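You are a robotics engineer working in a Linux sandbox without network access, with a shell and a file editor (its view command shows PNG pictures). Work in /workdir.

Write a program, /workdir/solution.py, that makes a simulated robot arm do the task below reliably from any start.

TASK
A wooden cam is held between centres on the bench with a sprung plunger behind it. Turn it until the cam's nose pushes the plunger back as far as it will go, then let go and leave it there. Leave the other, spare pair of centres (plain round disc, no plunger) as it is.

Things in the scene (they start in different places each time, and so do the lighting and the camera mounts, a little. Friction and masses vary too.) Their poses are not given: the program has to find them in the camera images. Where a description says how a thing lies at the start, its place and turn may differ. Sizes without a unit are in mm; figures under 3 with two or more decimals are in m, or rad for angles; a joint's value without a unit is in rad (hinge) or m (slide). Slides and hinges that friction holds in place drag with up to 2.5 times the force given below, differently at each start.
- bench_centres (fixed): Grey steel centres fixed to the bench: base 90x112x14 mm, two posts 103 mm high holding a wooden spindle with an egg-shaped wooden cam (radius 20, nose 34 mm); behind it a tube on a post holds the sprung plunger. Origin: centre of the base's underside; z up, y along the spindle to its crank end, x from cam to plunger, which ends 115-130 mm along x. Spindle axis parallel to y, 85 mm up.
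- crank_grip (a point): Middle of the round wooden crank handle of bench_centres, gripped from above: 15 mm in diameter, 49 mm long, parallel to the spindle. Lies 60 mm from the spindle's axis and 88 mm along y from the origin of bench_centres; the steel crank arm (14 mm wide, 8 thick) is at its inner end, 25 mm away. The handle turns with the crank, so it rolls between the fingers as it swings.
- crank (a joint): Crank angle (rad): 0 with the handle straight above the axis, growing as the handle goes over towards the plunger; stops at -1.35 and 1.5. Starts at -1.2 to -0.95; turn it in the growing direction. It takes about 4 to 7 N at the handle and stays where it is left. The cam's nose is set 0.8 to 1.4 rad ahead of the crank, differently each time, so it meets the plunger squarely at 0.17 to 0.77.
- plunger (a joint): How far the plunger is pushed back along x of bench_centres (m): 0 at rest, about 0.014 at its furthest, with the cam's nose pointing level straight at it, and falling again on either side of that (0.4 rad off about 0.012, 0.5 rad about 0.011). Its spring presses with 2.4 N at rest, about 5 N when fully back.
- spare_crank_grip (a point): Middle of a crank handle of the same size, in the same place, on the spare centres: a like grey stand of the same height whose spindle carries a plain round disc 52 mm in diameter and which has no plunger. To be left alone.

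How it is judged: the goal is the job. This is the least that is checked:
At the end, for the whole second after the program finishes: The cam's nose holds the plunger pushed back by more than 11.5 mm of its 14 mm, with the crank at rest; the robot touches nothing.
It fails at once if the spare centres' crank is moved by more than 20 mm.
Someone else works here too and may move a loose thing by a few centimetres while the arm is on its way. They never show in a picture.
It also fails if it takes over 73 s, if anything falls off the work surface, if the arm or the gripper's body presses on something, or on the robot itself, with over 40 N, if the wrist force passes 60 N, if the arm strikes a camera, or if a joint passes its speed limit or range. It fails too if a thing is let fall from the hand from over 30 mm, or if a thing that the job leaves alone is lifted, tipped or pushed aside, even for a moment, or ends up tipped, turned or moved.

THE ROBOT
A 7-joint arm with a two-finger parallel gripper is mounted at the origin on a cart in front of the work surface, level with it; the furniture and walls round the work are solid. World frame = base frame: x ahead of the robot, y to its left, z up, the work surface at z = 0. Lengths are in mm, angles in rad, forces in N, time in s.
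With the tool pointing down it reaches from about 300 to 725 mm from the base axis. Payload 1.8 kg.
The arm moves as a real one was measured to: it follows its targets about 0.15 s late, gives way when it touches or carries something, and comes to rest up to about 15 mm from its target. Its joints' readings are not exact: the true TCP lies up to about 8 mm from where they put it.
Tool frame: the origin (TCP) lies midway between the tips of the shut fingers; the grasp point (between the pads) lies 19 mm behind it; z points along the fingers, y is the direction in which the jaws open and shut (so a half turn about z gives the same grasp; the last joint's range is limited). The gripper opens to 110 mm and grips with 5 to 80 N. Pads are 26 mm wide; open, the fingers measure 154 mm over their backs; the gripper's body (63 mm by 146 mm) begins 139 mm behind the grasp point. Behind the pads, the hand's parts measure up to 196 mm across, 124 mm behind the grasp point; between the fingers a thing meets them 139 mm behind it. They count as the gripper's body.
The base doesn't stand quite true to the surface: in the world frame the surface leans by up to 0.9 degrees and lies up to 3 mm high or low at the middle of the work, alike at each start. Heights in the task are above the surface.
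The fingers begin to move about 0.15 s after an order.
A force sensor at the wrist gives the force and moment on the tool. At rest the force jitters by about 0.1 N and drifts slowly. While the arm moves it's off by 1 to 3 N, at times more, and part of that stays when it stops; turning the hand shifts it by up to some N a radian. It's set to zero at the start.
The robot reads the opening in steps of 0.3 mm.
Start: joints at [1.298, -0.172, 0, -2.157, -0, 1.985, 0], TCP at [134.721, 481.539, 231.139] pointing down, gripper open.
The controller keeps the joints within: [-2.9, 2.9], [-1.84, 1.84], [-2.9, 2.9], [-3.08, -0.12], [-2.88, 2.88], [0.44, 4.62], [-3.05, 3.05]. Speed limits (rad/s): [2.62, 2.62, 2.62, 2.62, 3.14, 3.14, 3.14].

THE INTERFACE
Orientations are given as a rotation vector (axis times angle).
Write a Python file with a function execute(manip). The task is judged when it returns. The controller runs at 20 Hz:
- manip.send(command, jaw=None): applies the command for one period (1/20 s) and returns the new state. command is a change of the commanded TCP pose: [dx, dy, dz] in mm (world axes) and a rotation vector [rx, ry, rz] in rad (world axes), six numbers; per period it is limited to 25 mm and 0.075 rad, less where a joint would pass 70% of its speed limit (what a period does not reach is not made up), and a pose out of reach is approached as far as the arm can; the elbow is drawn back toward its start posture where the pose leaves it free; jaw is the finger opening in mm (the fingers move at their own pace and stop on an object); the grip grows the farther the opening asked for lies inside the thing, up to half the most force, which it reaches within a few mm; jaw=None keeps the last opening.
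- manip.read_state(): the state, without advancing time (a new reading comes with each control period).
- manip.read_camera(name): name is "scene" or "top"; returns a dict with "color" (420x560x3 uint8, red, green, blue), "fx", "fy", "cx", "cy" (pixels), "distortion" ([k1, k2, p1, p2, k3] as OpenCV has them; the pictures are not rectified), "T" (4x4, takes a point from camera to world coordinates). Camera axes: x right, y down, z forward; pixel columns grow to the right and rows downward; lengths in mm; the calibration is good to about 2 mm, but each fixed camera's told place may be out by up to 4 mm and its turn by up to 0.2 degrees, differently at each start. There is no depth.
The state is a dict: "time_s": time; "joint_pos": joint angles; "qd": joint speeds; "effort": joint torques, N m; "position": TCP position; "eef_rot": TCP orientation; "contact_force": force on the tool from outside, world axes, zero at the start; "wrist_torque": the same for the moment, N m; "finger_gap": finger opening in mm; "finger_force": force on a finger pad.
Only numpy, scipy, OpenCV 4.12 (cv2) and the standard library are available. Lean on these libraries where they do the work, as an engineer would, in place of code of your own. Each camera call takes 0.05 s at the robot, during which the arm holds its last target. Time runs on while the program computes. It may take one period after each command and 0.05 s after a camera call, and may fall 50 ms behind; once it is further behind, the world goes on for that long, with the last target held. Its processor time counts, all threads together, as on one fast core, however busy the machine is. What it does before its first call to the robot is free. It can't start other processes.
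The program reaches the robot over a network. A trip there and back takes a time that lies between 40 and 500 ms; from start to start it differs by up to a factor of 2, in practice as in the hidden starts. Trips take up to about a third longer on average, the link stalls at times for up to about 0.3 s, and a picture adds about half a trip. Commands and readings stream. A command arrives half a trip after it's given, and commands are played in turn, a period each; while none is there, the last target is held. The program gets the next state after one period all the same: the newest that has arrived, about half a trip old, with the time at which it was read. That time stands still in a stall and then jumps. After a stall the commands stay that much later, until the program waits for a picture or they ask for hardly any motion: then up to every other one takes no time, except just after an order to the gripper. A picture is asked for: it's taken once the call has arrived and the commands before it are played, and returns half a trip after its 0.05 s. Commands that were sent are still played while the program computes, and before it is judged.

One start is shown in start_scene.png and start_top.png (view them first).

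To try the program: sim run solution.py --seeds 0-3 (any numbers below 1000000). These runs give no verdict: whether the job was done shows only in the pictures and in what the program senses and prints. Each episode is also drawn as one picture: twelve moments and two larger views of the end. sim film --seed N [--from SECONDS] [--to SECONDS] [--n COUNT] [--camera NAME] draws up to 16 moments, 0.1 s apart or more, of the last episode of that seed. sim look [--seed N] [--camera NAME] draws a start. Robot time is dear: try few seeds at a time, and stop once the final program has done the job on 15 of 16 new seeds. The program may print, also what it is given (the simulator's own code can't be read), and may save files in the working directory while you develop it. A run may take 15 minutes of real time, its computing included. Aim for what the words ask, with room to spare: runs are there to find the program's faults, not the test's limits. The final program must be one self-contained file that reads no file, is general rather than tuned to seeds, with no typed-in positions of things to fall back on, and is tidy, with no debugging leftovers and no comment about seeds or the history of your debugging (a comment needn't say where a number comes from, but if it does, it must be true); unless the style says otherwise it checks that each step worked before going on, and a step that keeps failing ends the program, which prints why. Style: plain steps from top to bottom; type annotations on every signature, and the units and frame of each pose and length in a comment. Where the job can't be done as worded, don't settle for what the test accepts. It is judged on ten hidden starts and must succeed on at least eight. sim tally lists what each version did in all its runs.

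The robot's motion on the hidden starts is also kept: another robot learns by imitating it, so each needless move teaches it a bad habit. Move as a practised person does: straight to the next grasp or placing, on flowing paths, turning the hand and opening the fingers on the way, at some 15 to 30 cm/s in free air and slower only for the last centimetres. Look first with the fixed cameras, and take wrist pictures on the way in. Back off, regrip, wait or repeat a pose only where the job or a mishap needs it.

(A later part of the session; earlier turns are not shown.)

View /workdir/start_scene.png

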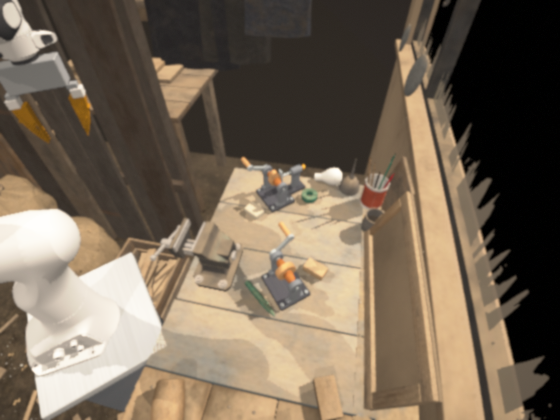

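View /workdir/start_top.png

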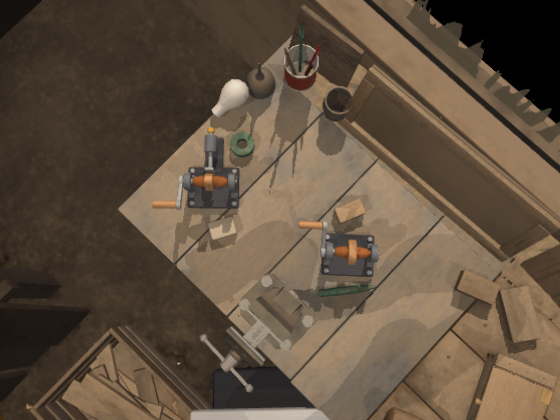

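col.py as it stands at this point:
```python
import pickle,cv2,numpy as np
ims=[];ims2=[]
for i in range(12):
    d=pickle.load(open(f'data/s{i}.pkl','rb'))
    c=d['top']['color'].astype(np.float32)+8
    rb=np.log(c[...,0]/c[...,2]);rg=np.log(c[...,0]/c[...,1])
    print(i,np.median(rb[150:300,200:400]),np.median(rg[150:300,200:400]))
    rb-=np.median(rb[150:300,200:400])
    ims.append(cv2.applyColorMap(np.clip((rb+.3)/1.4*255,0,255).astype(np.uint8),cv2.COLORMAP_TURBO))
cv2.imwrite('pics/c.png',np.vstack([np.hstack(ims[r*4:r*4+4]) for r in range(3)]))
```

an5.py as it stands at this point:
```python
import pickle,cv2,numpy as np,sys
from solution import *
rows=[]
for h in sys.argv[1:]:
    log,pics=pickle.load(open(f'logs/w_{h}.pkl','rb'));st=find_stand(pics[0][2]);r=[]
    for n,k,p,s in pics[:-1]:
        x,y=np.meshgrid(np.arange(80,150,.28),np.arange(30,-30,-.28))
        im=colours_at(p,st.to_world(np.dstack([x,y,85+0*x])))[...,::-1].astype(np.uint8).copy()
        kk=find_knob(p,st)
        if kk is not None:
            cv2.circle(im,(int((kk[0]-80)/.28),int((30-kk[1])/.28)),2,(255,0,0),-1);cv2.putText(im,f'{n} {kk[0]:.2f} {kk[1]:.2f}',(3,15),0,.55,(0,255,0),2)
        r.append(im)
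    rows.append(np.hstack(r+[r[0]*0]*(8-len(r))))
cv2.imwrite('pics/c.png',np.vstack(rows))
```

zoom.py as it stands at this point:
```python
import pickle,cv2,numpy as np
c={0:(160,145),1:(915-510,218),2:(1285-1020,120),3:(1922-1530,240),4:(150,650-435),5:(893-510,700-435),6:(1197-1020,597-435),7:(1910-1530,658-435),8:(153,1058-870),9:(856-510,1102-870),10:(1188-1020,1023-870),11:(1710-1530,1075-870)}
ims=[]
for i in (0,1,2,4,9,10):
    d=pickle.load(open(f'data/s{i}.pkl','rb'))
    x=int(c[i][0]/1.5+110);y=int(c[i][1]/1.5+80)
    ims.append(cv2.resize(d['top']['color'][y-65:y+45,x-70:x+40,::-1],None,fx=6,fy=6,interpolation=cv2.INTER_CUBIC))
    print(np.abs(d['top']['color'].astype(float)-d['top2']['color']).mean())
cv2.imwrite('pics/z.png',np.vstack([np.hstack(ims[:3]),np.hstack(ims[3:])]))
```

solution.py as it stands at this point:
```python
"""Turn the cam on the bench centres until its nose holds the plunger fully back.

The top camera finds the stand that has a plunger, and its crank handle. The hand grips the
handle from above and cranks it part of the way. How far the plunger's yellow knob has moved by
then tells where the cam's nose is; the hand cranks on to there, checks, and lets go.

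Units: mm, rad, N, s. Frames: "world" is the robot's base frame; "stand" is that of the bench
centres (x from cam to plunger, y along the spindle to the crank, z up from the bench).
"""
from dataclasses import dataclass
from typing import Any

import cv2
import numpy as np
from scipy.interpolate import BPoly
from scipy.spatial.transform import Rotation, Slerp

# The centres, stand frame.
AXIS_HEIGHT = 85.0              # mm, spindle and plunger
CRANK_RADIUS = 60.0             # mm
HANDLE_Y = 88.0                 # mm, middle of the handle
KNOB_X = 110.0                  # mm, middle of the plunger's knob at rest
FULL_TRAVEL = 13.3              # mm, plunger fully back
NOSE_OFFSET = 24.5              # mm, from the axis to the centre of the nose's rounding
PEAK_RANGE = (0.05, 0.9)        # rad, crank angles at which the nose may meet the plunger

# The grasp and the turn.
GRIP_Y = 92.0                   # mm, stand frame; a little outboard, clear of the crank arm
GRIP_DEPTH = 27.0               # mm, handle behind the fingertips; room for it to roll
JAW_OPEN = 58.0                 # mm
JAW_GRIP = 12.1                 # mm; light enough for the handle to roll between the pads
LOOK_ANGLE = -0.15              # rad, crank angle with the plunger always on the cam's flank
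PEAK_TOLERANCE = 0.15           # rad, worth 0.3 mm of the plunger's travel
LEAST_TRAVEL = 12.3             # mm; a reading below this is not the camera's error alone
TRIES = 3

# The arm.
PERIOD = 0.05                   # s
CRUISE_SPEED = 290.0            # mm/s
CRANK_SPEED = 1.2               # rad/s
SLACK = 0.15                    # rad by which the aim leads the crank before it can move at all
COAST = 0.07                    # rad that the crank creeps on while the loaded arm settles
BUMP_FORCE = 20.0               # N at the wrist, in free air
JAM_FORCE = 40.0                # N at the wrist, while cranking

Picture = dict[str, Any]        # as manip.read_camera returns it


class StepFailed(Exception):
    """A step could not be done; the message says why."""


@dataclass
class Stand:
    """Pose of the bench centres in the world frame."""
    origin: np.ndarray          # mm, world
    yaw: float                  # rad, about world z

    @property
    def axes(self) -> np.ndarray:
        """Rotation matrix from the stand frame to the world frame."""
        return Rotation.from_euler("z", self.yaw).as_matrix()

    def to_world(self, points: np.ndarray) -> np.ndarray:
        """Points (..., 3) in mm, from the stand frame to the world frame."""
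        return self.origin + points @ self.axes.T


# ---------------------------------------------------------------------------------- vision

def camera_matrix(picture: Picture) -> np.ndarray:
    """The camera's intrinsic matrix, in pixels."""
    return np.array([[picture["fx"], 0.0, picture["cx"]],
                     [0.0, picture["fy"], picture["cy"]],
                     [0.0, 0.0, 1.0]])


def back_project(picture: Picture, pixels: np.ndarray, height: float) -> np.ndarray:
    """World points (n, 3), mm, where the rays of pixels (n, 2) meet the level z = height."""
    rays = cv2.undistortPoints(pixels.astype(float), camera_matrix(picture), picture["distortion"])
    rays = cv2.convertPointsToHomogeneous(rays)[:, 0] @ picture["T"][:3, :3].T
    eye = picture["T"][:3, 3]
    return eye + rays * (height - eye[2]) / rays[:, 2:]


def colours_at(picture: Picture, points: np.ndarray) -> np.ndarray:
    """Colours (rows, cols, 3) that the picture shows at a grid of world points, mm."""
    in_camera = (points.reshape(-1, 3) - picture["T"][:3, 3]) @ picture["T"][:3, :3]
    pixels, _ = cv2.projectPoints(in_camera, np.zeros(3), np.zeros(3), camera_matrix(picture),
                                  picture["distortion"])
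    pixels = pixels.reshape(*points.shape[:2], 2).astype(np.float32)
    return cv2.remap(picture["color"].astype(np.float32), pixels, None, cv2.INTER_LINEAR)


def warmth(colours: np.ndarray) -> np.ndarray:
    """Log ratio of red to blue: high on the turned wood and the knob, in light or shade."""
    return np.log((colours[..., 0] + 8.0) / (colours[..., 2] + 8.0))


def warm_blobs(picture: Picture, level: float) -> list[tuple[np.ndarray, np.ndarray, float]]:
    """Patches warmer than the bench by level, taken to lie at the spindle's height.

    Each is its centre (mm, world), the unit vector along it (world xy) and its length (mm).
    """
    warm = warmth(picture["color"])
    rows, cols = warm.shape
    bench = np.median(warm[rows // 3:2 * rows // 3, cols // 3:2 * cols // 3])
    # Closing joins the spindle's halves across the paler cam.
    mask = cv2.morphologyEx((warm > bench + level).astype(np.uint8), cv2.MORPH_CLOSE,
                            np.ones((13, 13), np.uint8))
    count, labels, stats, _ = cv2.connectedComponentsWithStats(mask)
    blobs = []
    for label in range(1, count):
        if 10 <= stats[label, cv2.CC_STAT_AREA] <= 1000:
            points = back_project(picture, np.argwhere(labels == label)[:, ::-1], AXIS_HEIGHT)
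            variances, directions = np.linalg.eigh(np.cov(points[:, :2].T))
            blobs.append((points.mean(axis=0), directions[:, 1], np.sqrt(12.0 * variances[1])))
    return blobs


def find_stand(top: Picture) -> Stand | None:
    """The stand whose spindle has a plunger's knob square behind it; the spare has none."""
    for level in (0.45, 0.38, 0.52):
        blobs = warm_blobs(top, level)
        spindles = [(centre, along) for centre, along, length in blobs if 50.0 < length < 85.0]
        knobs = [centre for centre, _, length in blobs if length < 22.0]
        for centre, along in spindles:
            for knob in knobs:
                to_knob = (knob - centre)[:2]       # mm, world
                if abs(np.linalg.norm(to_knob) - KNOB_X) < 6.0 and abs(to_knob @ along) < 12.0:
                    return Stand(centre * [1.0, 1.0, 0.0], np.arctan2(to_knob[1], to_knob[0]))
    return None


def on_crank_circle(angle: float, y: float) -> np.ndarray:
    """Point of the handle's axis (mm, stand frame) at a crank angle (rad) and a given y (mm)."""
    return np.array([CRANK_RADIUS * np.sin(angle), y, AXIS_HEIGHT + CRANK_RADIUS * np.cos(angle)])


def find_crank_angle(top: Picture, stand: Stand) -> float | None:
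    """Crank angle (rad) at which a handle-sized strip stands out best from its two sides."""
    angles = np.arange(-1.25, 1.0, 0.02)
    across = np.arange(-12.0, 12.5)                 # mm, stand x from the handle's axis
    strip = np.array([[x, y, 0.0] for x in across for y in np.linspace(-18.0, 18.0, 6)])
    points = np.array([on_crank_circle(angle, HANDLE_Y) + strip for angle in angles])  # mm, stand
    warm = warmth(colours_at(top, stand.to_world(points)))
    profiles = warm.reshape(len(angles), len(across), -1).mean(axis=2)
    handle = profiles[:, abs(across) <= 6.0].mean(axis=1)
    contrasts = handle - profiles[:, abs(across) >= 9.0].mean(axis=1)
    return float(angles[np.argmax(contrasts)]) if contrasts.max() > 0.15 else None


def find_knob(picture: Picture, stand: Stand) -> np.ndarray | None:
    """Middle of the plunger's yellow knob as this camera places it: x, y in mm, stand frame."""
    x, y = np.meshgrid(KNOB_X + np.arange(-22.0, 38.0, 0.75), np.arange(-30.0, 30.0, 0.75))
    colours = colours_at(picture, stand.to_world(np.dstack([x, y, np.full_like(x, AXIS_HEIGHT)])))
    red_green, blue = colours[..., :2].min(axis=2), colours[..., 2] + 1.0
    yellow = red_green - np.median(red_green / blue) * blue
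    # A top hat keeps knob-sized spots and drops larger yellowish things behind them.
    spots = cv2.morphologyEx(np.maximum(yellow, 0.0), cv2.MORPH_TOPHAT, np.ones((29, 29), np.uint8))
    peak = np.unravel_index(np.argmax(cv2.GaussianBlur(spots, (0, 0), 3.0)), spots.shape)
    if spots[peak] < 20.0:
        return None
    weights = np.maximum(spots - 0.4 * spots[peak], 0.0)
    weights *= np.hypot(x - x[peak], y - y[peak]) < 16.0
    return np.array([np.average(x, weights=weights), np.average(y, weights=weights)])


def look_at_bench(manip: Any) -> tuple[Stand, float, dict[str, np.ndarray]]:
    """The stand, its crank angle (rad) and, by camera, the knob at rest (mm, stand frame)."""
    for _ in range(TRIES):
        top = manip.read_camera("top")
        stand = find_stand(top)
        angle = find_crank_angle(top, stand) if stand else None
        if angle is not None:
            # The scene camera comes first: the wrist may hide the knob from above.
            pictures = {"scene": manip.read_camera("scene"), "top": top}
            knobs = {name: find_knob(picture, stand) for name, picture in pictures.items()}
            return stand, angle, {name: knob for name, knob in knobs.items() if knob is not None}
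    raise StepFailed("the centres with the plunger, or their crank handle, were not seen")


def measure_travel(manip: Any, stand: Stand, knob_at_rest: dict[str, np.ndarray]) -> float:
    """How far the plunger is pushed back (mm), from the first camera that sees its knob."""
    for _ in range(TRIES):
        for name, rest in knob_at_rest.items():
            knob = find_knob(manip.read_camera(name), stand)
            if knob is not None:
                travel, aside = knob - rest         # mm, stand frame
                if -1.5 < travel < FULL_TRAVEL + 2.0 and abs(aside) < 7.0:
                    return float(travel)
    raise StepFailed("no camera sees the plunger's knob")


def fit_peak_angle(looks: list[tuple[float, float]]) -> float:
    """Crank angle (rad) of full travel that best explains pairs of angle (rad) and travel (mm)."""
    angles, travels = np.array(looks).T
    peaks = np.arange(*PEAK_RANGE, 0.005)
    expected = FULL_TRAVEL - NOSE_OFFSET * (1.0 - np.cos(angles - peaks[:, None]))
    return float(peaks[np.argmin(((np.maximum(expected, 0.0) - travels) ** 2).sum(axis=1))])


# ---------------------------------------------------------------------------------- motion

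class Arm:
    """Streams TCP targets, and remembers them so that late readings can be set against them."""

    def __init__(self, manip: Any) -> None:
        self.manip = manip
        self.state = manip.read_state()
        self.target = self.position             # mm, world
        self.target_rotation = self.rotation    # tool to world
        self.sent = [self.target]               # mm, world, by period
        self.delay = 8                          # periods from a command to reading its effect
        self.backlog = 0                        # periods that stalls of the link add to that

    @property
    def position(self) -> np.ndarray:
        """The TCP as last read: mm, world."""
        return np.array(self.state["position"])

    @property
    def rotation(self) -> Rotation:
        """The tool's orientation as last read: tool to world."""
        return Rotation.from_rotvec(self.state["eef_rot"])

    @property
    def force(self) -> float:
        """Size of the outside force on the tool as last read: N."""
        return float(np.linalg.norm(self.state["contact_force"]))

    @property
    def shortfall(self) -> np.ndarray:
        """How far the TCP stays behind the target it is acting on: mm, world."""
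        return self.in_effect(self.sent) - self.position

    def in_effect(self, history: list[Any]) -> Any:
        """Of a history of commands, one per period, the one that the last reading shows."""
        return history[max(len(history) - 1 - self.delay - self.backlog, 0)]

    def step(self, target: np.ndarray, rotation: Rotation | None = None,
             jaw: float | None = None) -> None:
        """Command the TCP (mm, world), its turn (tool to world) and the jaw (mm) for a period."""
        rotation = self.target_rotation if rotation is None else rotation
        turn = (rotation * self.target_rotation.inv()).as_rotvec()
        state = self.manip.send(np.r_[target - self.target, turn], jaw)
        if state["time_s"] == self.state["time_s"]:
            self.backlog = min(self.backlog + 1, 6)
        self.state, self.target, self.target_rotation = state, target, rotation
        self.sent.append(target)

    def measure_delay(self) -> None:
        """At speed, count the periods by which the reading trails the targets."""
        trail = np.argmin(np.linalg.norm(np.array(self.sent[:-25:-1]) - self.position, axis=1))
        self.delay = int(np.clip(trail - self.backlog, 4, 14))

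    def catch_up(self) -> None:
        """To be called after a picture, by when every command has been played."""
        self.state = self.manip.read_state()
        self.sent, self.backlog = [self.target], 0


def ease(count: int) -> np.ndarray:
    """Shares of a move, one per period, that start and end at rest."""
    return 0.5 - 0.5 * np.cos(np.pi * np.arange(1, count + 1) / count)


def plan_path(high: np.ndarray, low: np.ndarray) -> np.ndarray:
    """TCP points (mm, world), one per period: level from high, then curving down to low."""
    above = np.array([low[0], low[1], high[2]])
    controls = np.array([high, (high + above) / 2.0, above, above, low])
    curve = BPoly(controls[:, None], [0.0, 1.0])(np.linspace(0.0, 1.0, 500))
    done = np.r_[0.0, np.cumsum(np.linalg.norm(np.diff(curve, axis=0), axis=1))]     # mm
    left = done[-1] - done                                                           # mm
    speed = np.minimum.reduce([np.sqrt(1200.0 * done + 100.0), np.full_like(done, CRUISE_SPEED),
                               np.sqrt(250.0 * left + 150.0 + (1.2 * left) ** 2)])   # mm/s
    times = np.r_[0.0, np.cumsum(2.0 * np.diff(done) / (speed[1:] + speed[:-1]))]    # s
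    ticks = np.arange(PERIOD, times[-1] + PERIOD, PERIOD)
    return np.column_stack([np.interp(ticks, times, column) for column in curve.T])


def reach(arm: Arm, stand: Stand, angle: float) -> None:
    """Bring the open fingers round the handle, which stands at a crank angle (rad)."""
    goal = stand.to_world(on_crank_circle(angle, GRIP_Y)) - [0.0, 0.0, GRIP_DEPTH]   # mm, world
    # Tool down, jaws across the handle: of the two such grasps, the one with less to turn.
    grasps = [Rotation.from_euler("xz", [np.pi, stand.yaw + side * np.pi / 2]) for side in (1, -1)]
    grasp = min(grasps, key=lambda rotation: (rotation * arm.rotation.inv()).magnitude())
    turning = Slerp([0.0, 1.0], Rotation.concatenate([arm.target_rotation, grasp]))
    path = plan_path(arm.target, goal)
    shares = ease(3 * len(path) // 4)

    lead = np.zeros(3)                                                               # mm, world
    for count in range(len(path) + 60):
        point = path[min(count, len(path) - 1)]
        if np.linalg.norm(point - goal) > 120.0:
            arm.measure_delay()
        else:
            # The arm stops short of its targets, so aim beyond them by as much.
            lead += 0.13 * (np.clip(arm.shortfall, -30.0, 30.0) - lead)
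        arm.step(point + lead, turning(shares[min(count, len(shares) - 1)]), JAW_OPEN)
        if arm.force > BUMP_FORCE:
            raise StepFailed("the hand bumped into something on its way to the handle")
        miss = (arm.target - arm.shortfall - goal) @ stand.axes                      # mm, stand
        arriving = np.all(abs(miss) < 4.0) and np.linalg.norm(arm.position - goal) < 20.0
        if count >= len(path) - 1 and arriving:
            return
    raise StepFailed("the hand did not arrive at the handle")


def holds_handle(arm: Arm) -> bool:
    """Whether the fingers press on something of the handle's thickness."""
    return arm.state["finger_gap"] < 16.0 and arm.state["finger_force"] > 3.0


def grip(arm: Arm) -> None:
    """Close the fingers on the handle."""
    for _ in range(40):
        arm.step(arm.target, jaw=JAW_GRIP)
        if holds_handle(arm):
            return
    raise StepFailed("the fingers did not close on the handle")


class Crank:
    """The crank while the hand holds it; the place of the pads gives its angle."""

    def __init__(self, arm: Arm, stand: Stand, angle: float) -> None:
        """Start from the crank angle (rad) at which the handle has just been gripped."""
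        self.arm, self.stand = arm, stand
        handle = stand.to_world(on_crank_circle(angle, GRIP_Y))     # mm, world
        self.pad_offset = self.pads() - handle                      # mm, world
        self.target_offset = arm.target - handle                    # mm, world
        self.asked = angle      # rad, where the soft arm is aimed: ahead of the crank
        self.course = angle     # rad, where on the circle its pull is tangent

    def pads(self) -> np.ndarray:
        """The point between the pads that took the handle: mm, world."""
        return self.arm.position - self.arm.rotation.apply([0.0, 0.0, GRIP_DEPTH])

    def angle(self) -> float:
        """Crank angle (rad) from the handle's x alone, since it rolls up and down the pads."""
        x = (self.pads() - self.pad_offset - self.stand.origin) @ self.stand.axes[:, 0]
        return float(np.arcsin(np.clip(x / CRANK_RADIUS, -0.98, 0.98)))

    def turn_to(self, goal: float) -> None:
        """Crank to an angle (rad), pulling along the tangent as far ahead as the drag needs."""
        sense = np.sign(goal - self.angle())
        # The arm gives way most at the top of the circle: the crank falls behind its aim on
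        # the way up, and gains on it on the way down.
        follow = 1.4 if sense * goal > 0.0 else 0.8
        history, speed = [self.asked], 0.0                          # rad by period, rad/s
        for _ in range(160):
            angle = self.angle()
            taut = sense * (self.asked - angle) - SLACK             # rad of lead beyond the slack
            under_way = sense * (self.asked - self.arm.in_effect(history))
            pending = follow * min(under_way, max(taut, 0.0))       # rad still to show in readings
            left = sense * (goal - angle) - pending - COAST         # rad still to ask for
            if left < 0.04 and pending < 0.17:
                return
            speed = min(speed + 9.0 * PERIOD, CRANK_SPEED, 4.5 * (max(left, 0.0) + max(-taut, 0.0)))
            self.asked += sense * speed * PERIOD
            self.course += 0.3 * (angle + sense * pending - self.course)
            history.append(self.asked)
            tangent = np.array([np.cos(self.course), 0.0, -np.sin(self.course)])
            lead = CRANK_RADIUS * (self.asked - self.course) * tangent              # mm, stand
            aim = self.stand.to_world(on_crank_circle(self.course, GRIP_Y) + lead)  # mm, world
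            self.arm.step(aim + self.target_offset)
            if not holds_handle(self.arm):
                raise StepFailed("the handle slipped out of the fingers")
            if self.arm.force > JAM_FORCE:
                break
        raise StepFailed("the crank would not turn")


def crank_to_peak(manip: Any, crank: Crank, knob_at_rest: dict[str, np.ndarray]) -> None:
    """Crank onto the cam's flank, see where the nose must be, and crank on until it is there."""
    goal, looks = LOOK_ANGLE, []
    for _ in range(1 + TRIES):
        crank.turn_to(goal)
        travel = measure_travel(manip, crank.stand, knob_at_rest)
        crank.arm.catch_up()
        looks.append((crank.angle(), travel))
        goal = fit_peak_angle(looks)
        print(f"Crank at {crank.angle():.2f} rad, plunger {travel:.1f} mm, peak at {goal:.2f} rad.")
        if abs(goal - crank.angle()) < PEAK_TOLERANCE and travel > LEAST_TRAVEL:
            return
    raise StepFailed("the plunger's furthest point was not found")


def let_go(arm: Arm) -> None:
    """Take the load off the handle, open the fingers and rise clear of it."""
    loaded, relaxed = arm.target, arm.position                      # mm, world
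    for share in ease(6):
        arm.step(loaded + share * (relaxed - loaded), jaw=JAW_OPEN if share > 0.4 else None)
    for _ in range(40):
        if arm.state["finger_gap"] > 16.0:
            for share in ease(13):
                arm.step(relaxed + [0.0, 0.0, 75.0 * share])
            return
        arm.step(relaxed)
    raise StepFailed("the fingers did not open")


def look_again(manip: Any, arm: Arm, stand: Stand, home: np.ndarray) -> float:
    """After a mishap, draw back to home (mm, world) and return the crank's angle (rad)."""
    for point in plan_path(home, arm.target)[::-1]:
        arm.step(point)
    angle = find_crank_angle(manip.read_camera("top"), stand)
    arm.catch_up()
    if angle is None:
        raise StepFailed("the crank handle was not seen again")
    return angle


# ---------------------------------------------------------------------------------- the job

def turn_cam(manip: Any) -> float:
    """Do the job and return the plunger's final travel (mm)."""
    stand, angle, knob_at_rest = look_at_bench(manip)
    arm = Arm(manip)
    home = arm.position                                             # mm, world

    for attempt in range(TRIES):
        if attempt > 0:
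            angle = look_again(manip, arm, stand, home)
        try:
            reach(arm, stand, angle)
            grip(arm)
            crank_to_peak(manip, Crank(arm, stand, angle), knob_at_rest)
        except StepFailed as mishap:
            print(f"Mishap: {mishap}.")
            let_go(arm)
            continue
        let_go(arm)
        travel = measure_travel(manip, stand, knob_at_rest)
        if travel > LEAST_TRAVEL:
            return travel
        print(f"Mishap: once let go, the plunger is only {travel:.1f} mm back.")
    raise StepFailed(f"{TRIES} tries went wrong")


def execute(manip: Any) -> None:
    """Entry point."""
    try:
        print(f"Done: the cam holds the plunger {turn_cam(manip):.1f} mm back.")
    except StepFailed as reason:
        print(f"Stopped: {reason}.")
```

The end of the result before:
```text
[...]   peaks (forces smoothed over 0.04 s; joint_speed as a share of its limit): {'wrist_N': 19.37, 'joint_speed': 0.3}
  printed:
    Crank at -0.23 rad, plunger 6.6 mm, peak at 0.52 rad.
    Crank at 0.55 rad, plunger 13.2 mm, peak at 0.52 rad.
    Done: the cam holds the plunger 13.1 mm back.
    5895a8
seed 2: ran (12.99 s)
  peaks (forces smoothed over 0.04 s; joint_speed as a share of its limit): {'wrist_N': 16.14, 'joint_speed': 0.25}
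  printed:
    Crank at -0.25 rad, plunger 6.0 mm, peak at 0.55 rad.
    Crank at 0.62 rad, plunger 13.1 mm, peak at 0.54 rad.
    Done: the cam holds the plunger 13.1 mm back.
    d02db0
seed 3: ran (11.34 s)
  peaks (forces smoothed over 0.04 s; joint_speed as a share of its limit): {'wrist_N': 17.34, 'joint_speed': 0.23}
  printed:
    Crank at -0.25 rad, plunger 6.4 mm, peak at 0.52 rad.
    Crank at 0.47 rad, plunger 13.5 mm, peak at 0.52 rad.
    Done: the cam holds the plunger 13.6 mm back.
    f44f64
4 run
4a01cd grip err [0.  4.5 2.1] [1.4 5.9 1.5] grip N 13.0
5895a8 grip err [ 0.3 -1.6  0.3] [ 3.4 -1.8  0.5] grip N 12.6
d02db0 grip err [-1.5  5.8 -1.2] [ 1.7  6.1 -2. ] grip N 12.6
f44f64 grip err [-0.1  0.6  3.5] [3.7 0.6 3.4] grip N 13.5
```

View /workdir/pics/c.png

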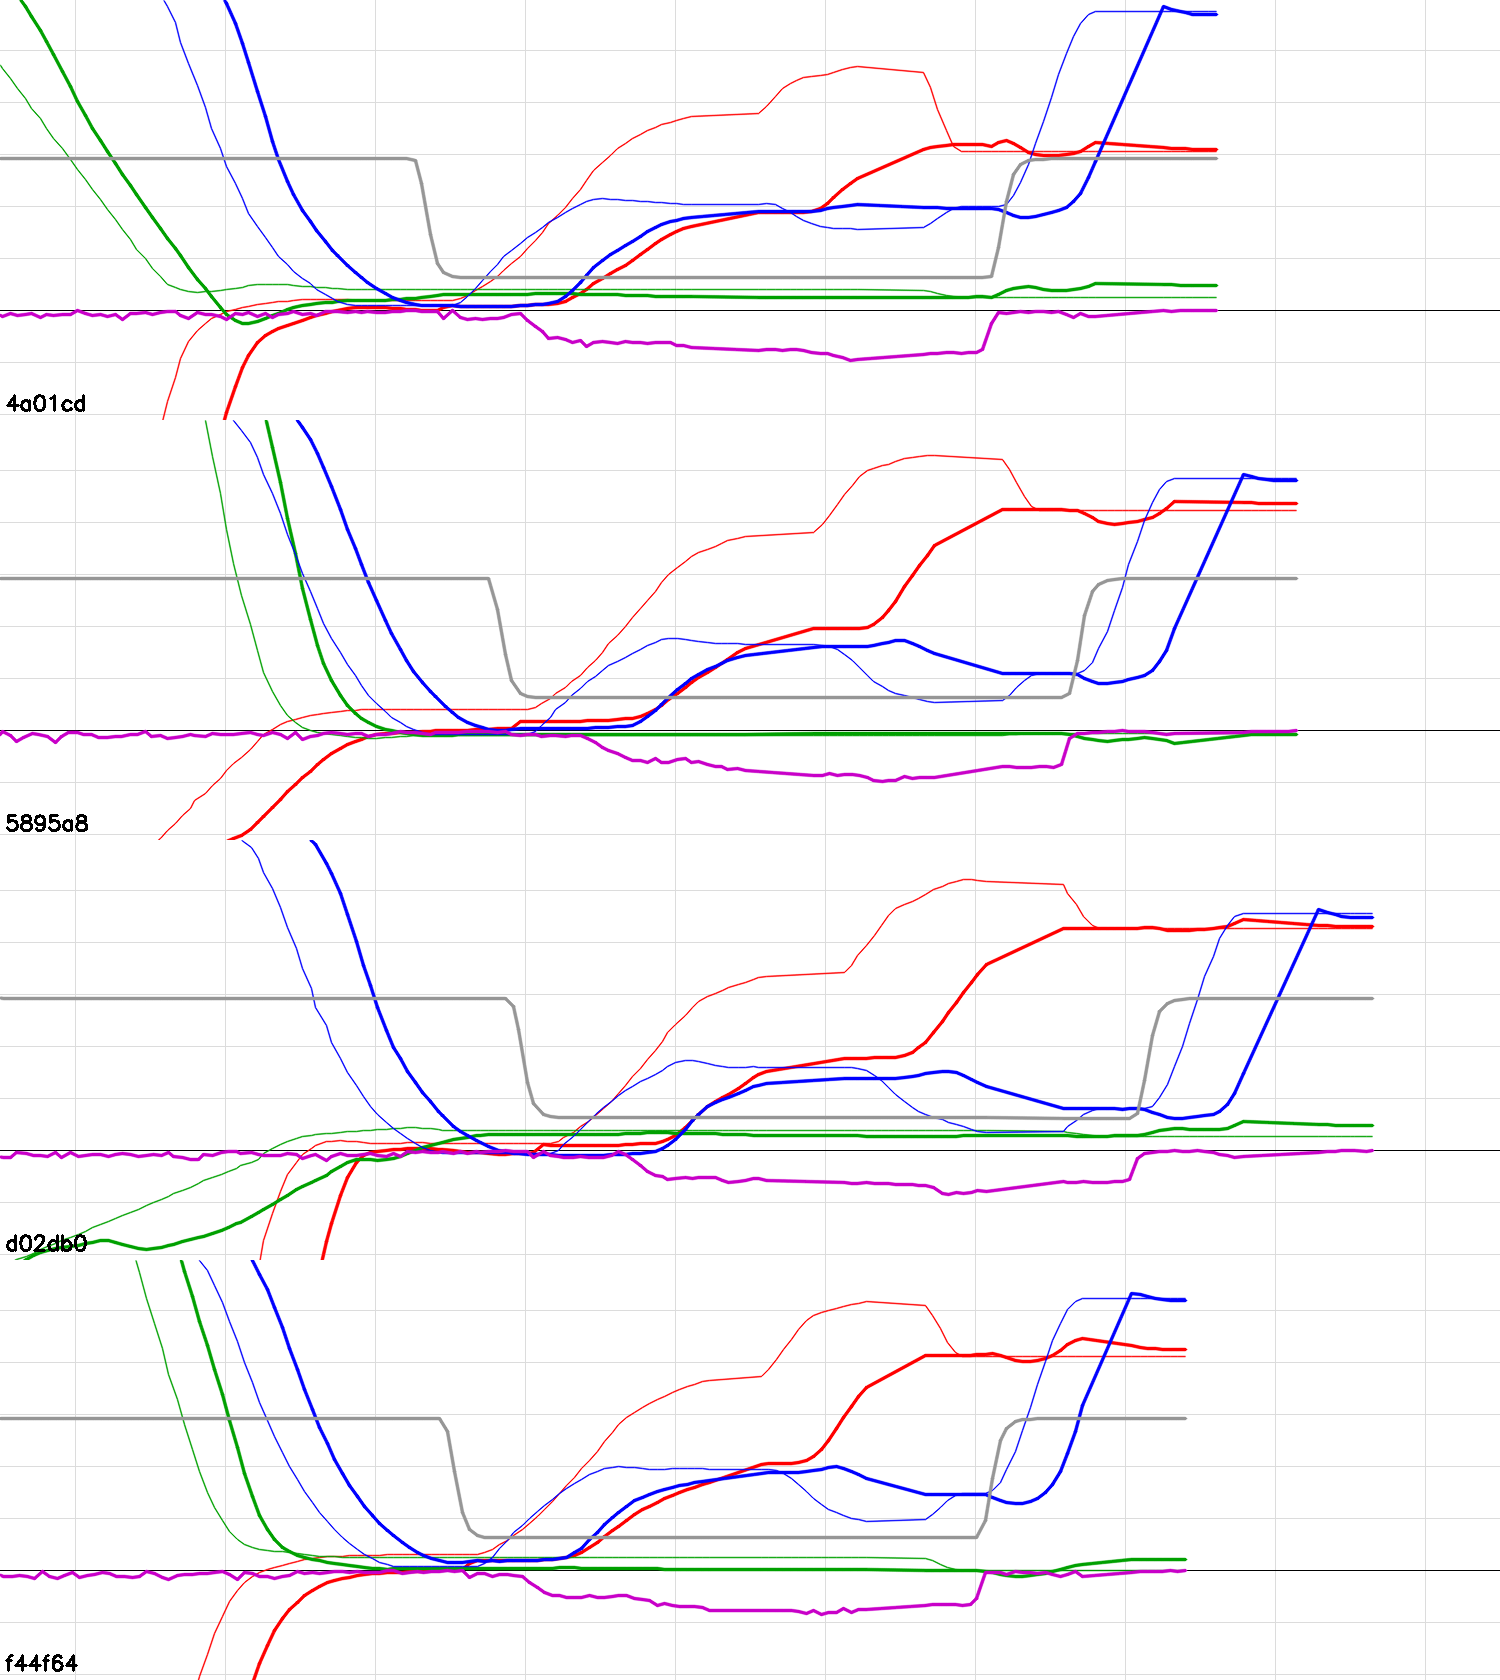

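```bash
cd /workdir; sed -i 's/^LOOK_ANGLE = -0.15 /LOOK_ANGLE = -0.1  /; s/^GRIP_Y = 92.0/GRIP_Y = 91.0/' solution.py
mkdir -p looks; for s in $(seq 200 239); do f=$(sim look --seed $s --camera top | awk '{print $2}'); mv $f looks/$s.png; done
cat > t2.py <<'E'
import pickle,glob,cv2,numpy as np
from solution import *
base=pickle.load(open('data/s1.pkl','rb'))['top'];ims=[]
for f in sorted(glob.glob('looks/*.png')):
    p=dict(base,color=cv2.imread(f)[...,::-1].copy());st=find_stand(p)
    if st is None: print(f,'NONE');continue
    a=find_crank_angle(p,st)
    ok=[]
    for lv in (.3,.38,.45,.52,.58):
        B=warm_blobs(p,lv)
        ok.append(sum(abs(np.linalg.norm((k-c)[:2])-110)<6 and abs((k-c)[:2]@al)<12 for c,al,l in B if 50<l<85 for k,_,m in B if m<22))
    hc=lambda xs:warmth(colours_at(p,st.to_world(on_crank_circle(a,88)+np.array([[[x,y,0] for x in xs] for y in range(-18,19,6)])))).mean()
    print(f,st.origin.round(0),round(st.yaw,2),a and round(a,2),ok,round(hc(range(-6,7))-hc([-12,-11,-10,-9,9,10,11,12]),2))
    x,y=np.meshgrid(np.arange(-110,150,1.),np.arange(150,-80,-1.));z=np.where((y>58)&(x<-30),85+60*np.cos(a),85)
    im=colours_at(p,st.to_world(np.dstack([x,y,z])))[...,::-1].astype(np.uint8).copy();hx=int(60*np.sin(a)+110)
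    cv2.rectangle(im,(hx-8,150-112),(hx+8,150-64),(255,0,0));cv2.circle(im,(220,150),9,(0,0,255));ims.append(im)
while len(ims)%8: ims.append(ims[0]*0)
cv2.imwrite('pics/c.png',np.vstack([np.hstack(ims[i:i+8]) for i in range(0,len(ims),8)]))
E
python3 t2.py
cat > an7.py <<'E'
import pickle,cv2,numpy as np,sys
from solution import *
ims=[]
for h in sys.argv[1:]:
    log,pics=pickle.load(open(f'logs/w_{h}.pkl','rb'));st=find_stand(pics[0][2]);p=pics[3][2]
    c=(st.to_world(np.array([20,50,115.]))-p['T'][:3,3])@p['T'][:3,:3];u,v=int(c[0]/c[2]*p['fx']+p['cx']),int(c[1]/c[2]*p['fx']+p['cy'])
    ims.append(cv2.resize(p['color'][v-45:v+35,u-40:u+40,::-1],None,fx=6,fy=6,interpolation=cv2.INTER_CUBIC))
cv2.imwrite('pics/z.png',np.vstack([np.hstack(ims[i:i+4]) for i in range(0,len(ims),4)]))
E
python3 an7.py 4a01cd 5895a8 d02db0 f44f64 764172 f42ec8 a79754 d16d5f
```

View /workdir/pics/c.png

View /workdir/pics/z.png

```text
looks/200.png [553.  97.   0.] -0.2 -1.09 [np.int64(1), np.int64(1), np.int64(1), np.int64(1), np.int64(1)] 0.31
looks/201.png [569.  90.   0.] 0.0 -0.95 [np.int64(1), np.int64(1), np.int64(1), np.int64(1), np.int64(1)] 0.26
looks/202.png [579. 122.   0.] -0.09 -1.03 [np.int64(1), np.int64(1), np.int64(1), np.int64(1), np.int64(1)] 0.34
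looks/203.png [580.  82.   0.] -0.15 -1.05 [np.int64(1), np.int64(1), np.int64(1), np.int64(1), np.int64(1)] 0.33
looks/204.png [561.  99.   0.] -0.15 -0.95 [np.int64(1), np.int64(1), np.int64(1), np.int64(1), np.int64(1)] 0.28
looks/205.png [594.  57.   0.] -0.16 -0.93 [np.int64(1), np.int64(1), np.int64(1), np.int64(1), np.int64(1)] 0.32
looks/206.png [566.  90.   0.] -0.07 -0.91 [np.int64(1), np.int64(1), np.int64(1), 0, 0] 0.27
looks/207.png [589.  79.   0.] -0.32 -1.03 [np.int64(1), np.int64(1), np.int64(1), np.int64(1), np.int64(1)] 0.34
looks/208.png [604.  84.   0.] 0.0 -0.95 [np.int64(1), np.int64(1), np.int64(1), np.int64(1), np.int64(1)] 0.34
looks/209.png [ 452. -215.    0.] -0.57 -0.99 [np.int64(1), np.int64(1), np.int64(1), np.int64(1), np.int64(0)] 0.36
looks/210.png [ 470. -209.    0.] 0.08 -0.87 [np.int64(1), np.int64(1), np.int64(1), np.int64(1), np.int64(1)] 0.42
looks/211.png [548.  80.   0.] 0.06 -1.07 [np.int64(1), np.int64(1), np.int64(1), np.int64(1), np.int64(1)] 0.34
looks/212.png [ 505. -230.    0.] 0.09 -1.05 [np.int64(1), np.int64(1), np.int64(1), np.int64(0), 0] 0.39
looks/213.png [ 485. -233.    0.] -0.06 -1.11 [np.int64(1), np.int64(1), np.int64(1), np.int64(1), np.int64(1)] 0.37
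looks/214.png [522.  38.   0.] 0.19 -1.11 [np.int64(1), np.int64(1), np.int64(1), np.int64(1), 0] 0.29
looks/215.png [643.  31.   0.] -0.16 -1.15 [np.int64(1), np.int64(1), np.int64(1), np.int64(1), np.int64(1)] 0.31
looks/216.png [597.  98.   0.] 0.08 -1.13 [np.int64(1), np.int64(1), np.int64(1), np.int64(1), np.int64(1)] 0.38
looks/217.png [565. 136.   0.] 0.28 -1.01 [np.int64(1), np.int64(1), np.int64(1), np.int64(1), np.int64(1)] 0.38
looks/218.png [604.  73.   0.] 0.01 -1.11 [np.int64(1), np.int64(1), np.int64(1), np.int64(1), np.int64(1)] 0.36
looks/219.png [ 455. -239.    0.] 0.32 -1.09 [np.int64(1), np.int64(1), np.int64(1), np.int64(1), np.int64(1)] 0.34
looks/220.png [ 473. -222.    0.] 0.23 -0.95 [np.int64(1), np.int64(1), np.int64(1), np.int64(1), np.int64(0)] 0.37
looks/221.png [548.  87.   0.] 0.1 -1.03 [np.int64(1), np.int64(1), np.int64(1), np.int64(1), np.int64(1)] 0.3
looks/222.png [ 512. -199.    0.] 0.02 -0.91 [np.int64(1), np.int64(1), np.int64(1), np.int64(1), np.int64(1)] 0.34
looks/223.png [566. 120.   0.] 0.14 -1.03 [np.int64(1), np.int64(1), np.int64(1), np.int64(1), np.int64(1)] 0.38
looks/224.png [ 492. -239.    0.] -0.19 -0.91 [np.int64(1), np.int64(1), np.int64(1), np.int64(1), np.int64(1)] 0.36
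looks/225.png [557.  73.   0.] -0.15 -1.11 [np.int64(1), np.int64(1), np.int64(1), np.int64(1), np.int64(1)] 0.38
looks/226.png [538.  18.   0.] -0.32 -1.05 [np.int64(1), np.int64(1), np.int64(1), np.int64(1), np.int64(1)] 0.28
looks/227.png [ 437. -199.    0.] -0.08 -1.01 [np.int64(1), np.int64(1), np.int64(1), np.int64(1), 0] 0.41
looks/228.png [573.  62.   0.] -0.15 -1.11 [np.int64(1), np.int64(1), np.int64(1), np.int64(1), np.int64(0)] 0.3
looks/229.png [533. 100.   0.] 0.07 -1.09 [np.int64(1), np.int64(1), np.int64(1), np.int64(1), np.int64(1)] 0.34
looks/230.png [ 484. -205.    0.] 0.25 -1.03 [np.int64(1), np.int64(1), np.int64(1), np.int64(1), np.int64(1)] 0.44
looks/231.png [ 475. -223.    0.] -0.03 -0.95 [np.int64(1), np.int64(1), np.int64(1), np.int64(1), np.int64(1)] 0.31
looks/232.png [ 433. -215.    0.] -0.33 -1.03 [np.int64(1), np.int64(1), np.int64(1), np.int64(1), np.int64(1)] 0.39
looks/233.png [ 464. -242.    0.] -0.01 -1.11 [np.int64(1), np.int64(1), np.int64(1), np.int64(1), np.int64(1)] 0.43
looks/234.png [570.  85.   0.] -0.09 -0.99 [np.int64(1), np.int64(1), np.int64(1), np.int64(1), np.int64(1)] 0.32
looks/235.png [553.  99.   0.] 0.19 -0.95 [np.int64(1), np.int64(1), np.int64(1), np.int64(1), np.int64(1)] 0.35
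looks/236.png [ 443. -258.    0.] 0.11 -0.89 [np.int64(1), np.int64(1), np.int64(1), np.int64(1), np.int64(1)] 0.37
looks/237.png [565. 124.   0.] 0.07 -0.97 [np.int64(1), np.int64(1), np.int64(1), np.int64(1), np.int64(1)] 0.35
looks/238.png [535. 118.   0.] 0.03 -0.93 [np.int64(1), np.int64(1), np.int64(1), np.int64(1), np.int64(1)] 0.39
looks/239.png [575. 129.   0.] -0.25 -0.97 [np.int64(1), np.int64(1), np.int64(1), np.int64(1), np.int64(1)] 0.36
```

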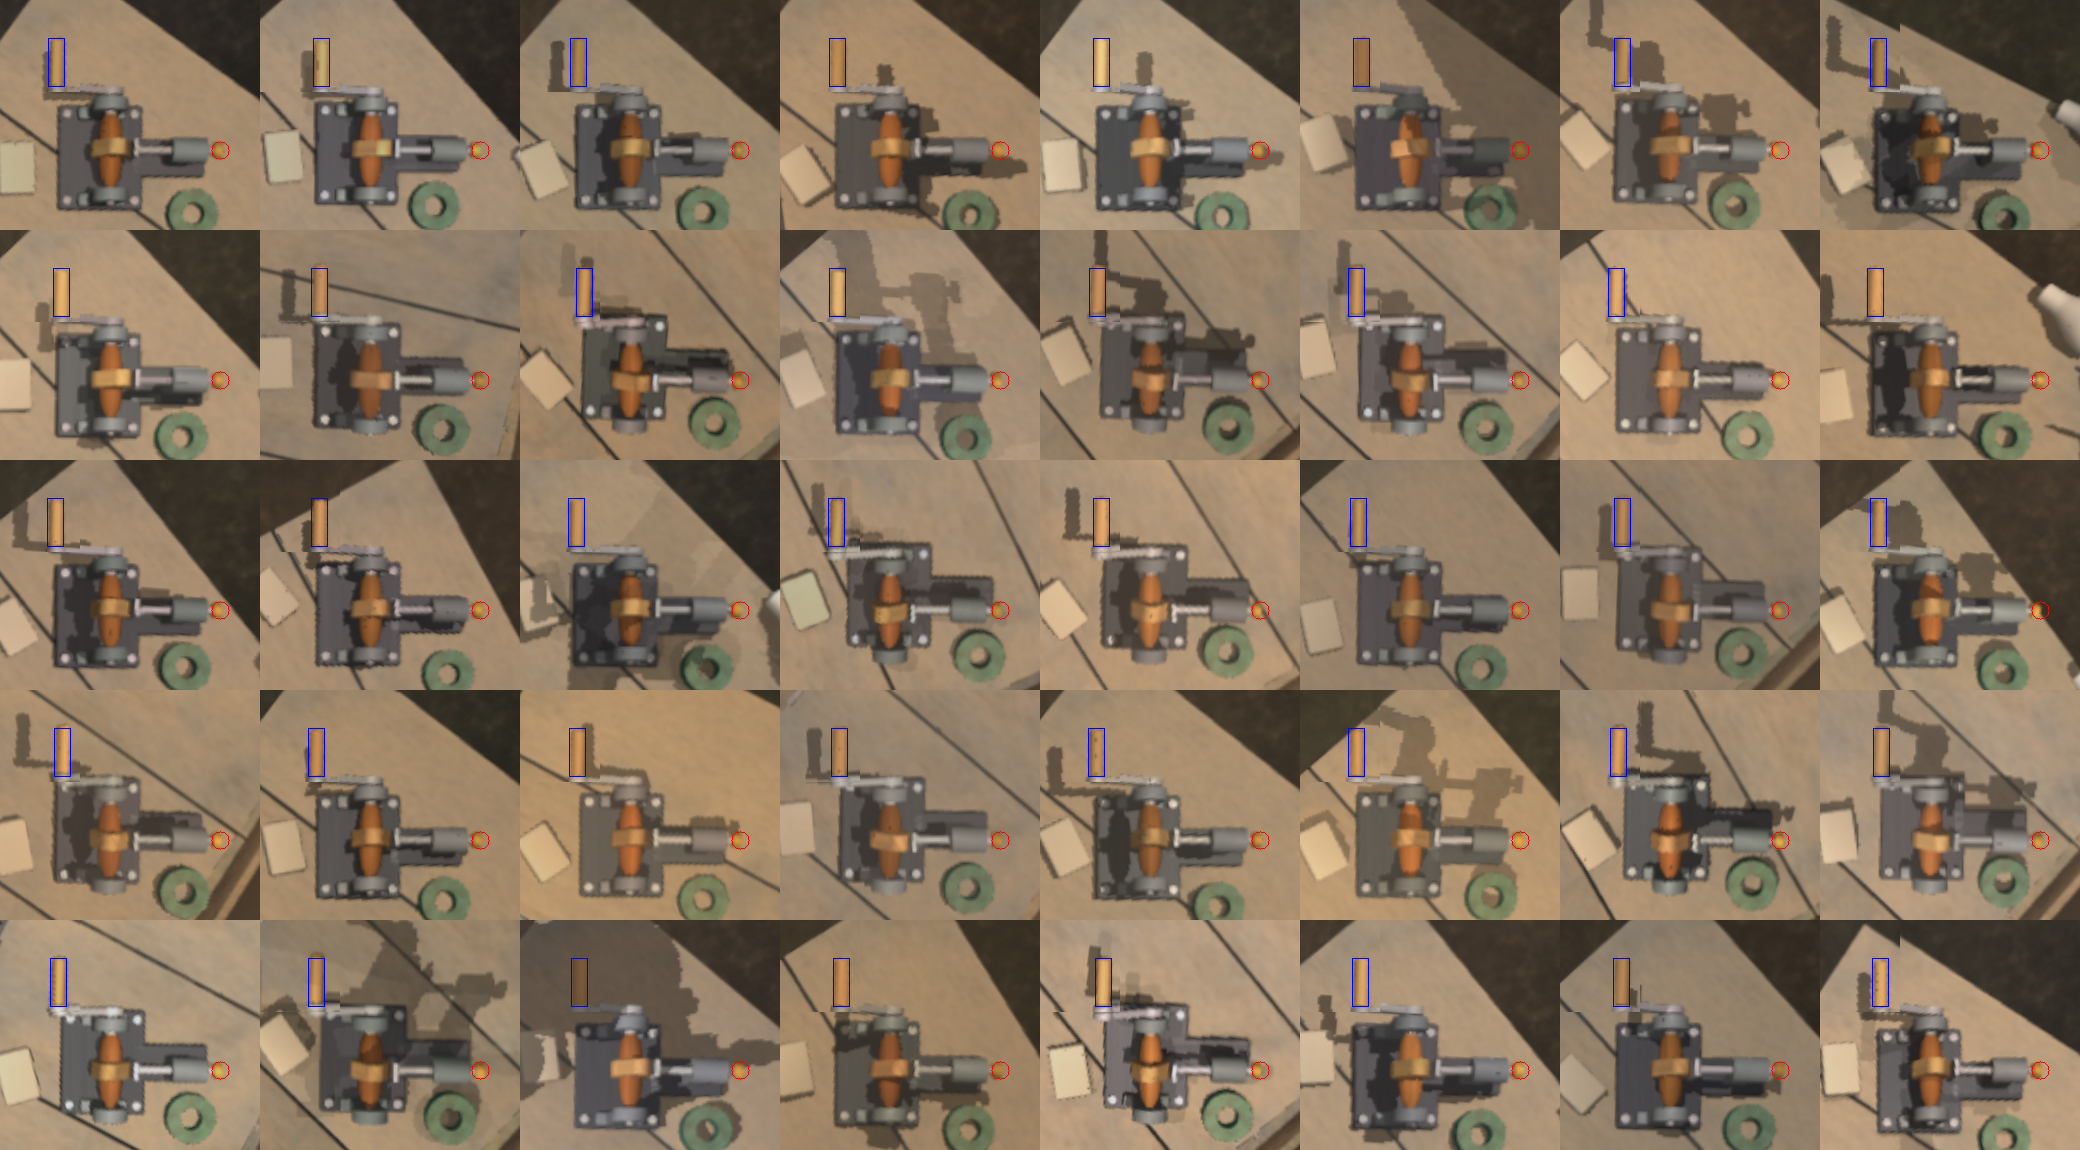

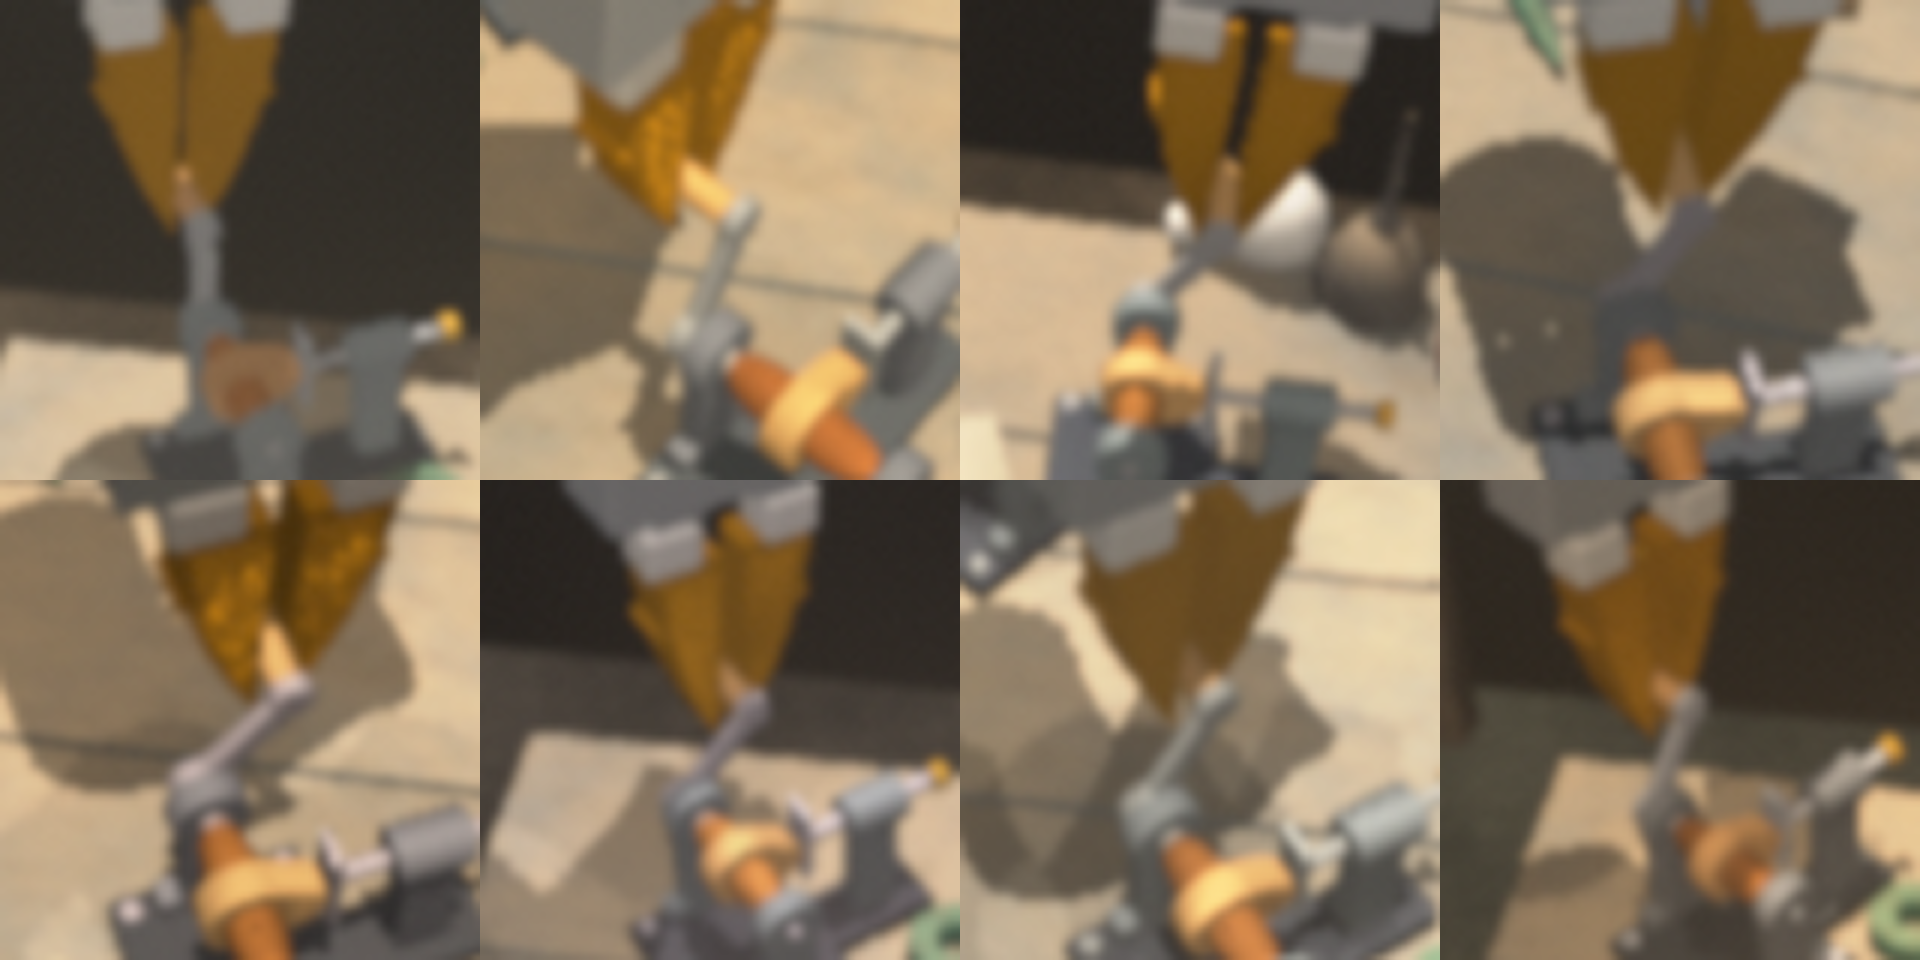

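```bash
cd /workdir; python3 - <<'E'
s=open('solution.py').read()
def rep(a,b):
    global s
    assert s.count(a)==1,a
    s=s.replace(a,b)
rep("(0.45, 0.38, 0.52)","(0.42, 0.34, 0.5)")
rep("FULL_TRAVEL = 13.3              # mm, plunger fully back","FULL_TRAVEL = 13.3              # mm, plunger fully back, as the cameras measure it")
rep('''    speed = np.minimum.reduce([np.sqrt(1200.0 * done + 100.0), np.full_like(done, CRUISE_SPEED),
                               np.sqrt(250.0 * left + 150.0 + (1.2 * left) ** 2)])   # mm/s
''','''    setting_off = np.sqrt(100.0 + 1200.0 * done)                                     # mm/s
    landing = np.sqrt(150.0 + 250.0 * left + (1.2 * left) ** 2)                      # mm/s
    speed = np.minimum(np.minimum(setting_off, landing), CRUISE_SPEED)               # mm/s
''')
rep("    above = np.array([low[0], low[1], high[2]])\n","    above = np.array([low[0], low[1], high[2]])                                      # mm, world\n")
rep("    path = plan_path(arm.target, goal)\n","    path = plan_path(arm.target, goal)                                               # mm, world\n")
rep('''    eye = picture["T"][:3, 3]\n''','''    eye = picture["T"][:3, 3]                       # mm, world\n''')
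rep('''    x, y = np.meshgrid(KNOB_X''','''    # A level patch round the knob's whole stroke: mm, stand frame.
    x, y = np.meshgrid(KNOB_X''')
i=s.index("def turn_cam");j=s.index("def execute")
s=s[:i]+'''def turn_cam(manip: Any) -> float:
    """Do the job and return the plunger's final travel (mm)."""
    # 1. Find the stand, its handle and its plunger with the fixed cameras.
    stand, angle, knob_at_rest = look_at_bench(manip)
    arm = Arm(manip)
    home = arm.position                                             # mm, world

    for attempt in range(TRIES):
        if attempt > 0:
            angle = look_again(manip, arm, stand, home)
        try:
            # 2. Take the handle from above.
            reach(arm, stand, angle)
            grip(arm)
            # 3. Crank until the plunger is at its furthest.
            crank_to_peak(manip, Crank(arm, stand, angle), knob_at_rest)
        except StepFailed as mishap:
            print(f"Mishap: {mishap}.")
            let_go(arm)
            continue

        # 4. Let go, and see that the plunger stays there.
        let_go(arm)
        travel = measure_travel(manip, stand, knob_at_rest)
        if travel > LEAST_TRAVEL:
            return travel
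        print(f"Mishap: once let go, the plunger is only {travel:.1f} mm back.")
    raise StepFailed(f"{TRIES} tries went wrong")


'''+s[j:]
rep('''    """Entry point."""''','''    """Do the job and print how it ended."""''')
open('solution.py','w').write(s)
E
python3 t2.py | grep -c NONE; python3 t2.py | awk '{print}' | grep -c None
python3 - <<'E'
import glob,pickle,numpy as np,solution as S
src=open('solution.py').read().replace("    if spots[peak] < 20.0:","    PK.append(round(float(spots[peak])))\n    if spots[peak] < 20.0:")
G={'PK':[],'__name__':'solution'};exec(src,G)
for f in sorted(glob.glob('logs/w_*')):
    log,pics=pickle.load(open(f,'rb'));st=S.find_stand(pics[0][2]);G['PK'].clear()
    k=[G['find_knob'](p,st) for n,_,p,_ in pics if n=='scene'];pk=list(G['PK'])
    t0=S.find_knob(pics[0][2],st);t1=S.find_knob(pics[-2][2],st)
    print(f,pk,(k[-1]-k[0]).round(1),None if t1 is None else (t1-t0).round(1))
E
cat > fault_tail.py <<'E'

_reach=reach;_turn=Crank.turn_to;N={'r':0,'t':0}
def reach(arm,stand,angle):
    N['r']+=1
    if N['r']==1: stand=Stand(stand.to_world(np.array([0,45.,0])),stand.yaw)   # miss the handle
    _reach(arm,stand,angle);print('reached',round(angle,2))
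def turn_to(self,goal):
    N['t']+=1
    _turn(self,goal)
    if N['t']==2: raise StepFailed('injected slip')
Crank.turn_to=turn_to
E
cat solution.py fault_tail.py wrap_tail.py > dev.py; sim run dev.py --seeds 10
```

```text
0
0
logs/w_39d0f6.pkl [85, 90, 87, 88, 84, 83, 85, 86, 87, 88] [11.3 -0. ] [11.6 -0.5]
logs/w_4a01cd.pkl [73, 75, 75, 75, 74] [13.9  0.2] [13.4 -0.2]
logs/w_5895a8.pkl [77, 75, 70, 72, 72] [13.2 -0.1] None
logs/w_764172.pkl [116, 113, 109, 109, 111, 111] [13.6  0.2] [12.7 -5.7]
logs/w_a79754.pkl [107, 106, 108, 108, 109] [13.5  0.1] None
logs/w_d02db0.pkl [82, 43, 40, 41, 41] [13. -3.] [13.3 -1.2]
logs/w_d16d5f.pkl [87, 79, 70, 74, 71] [13.4 -1.1] [13.3 -0.1]
logs/w_f42ec8.pkl [66, 64, 61, 65, 66] [13.  -1.5] [13.2 -0.1]
logs/w_f44f64.pkl [86, 73, 74, 77, 77] [13.5 -0.1] None
logs/w_f6877c.pkl [83, 91, 90, 94, 95] [13.2 -0. ] [13.1 -0.2]
seed 10: ran (33.59 s)
  peaks (forces smoothed over 0.04 s; joint_speed as a share of its limit): {'wrist_N': 15.72, 'joint_speed': 0.23}
  printed:
    reached -1.11
    Mishap: the fingers did not close on the handle.
    reached -1.11
    Crank at -0.20 rad, plunger 5.1 mm, peak at 0.64 rad.
    Mishap: injected slip.
    reached 0.61
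    Crank at 0.04 rad, plunger 9.6 mm, peak at 0.59 rad.
    Crank at 0.48 rad, plunger 12.3 mm, peak at 0.61 rad.
    Crank at 0.51 rad, plunger 12.3 mm, peak at 0.62 rad.
    Done: the cam holds the plunger 12.3 mm back.
    188d66
seed 10 drawn, picture: /workdir/pics/film_25_10.png
1 run
```

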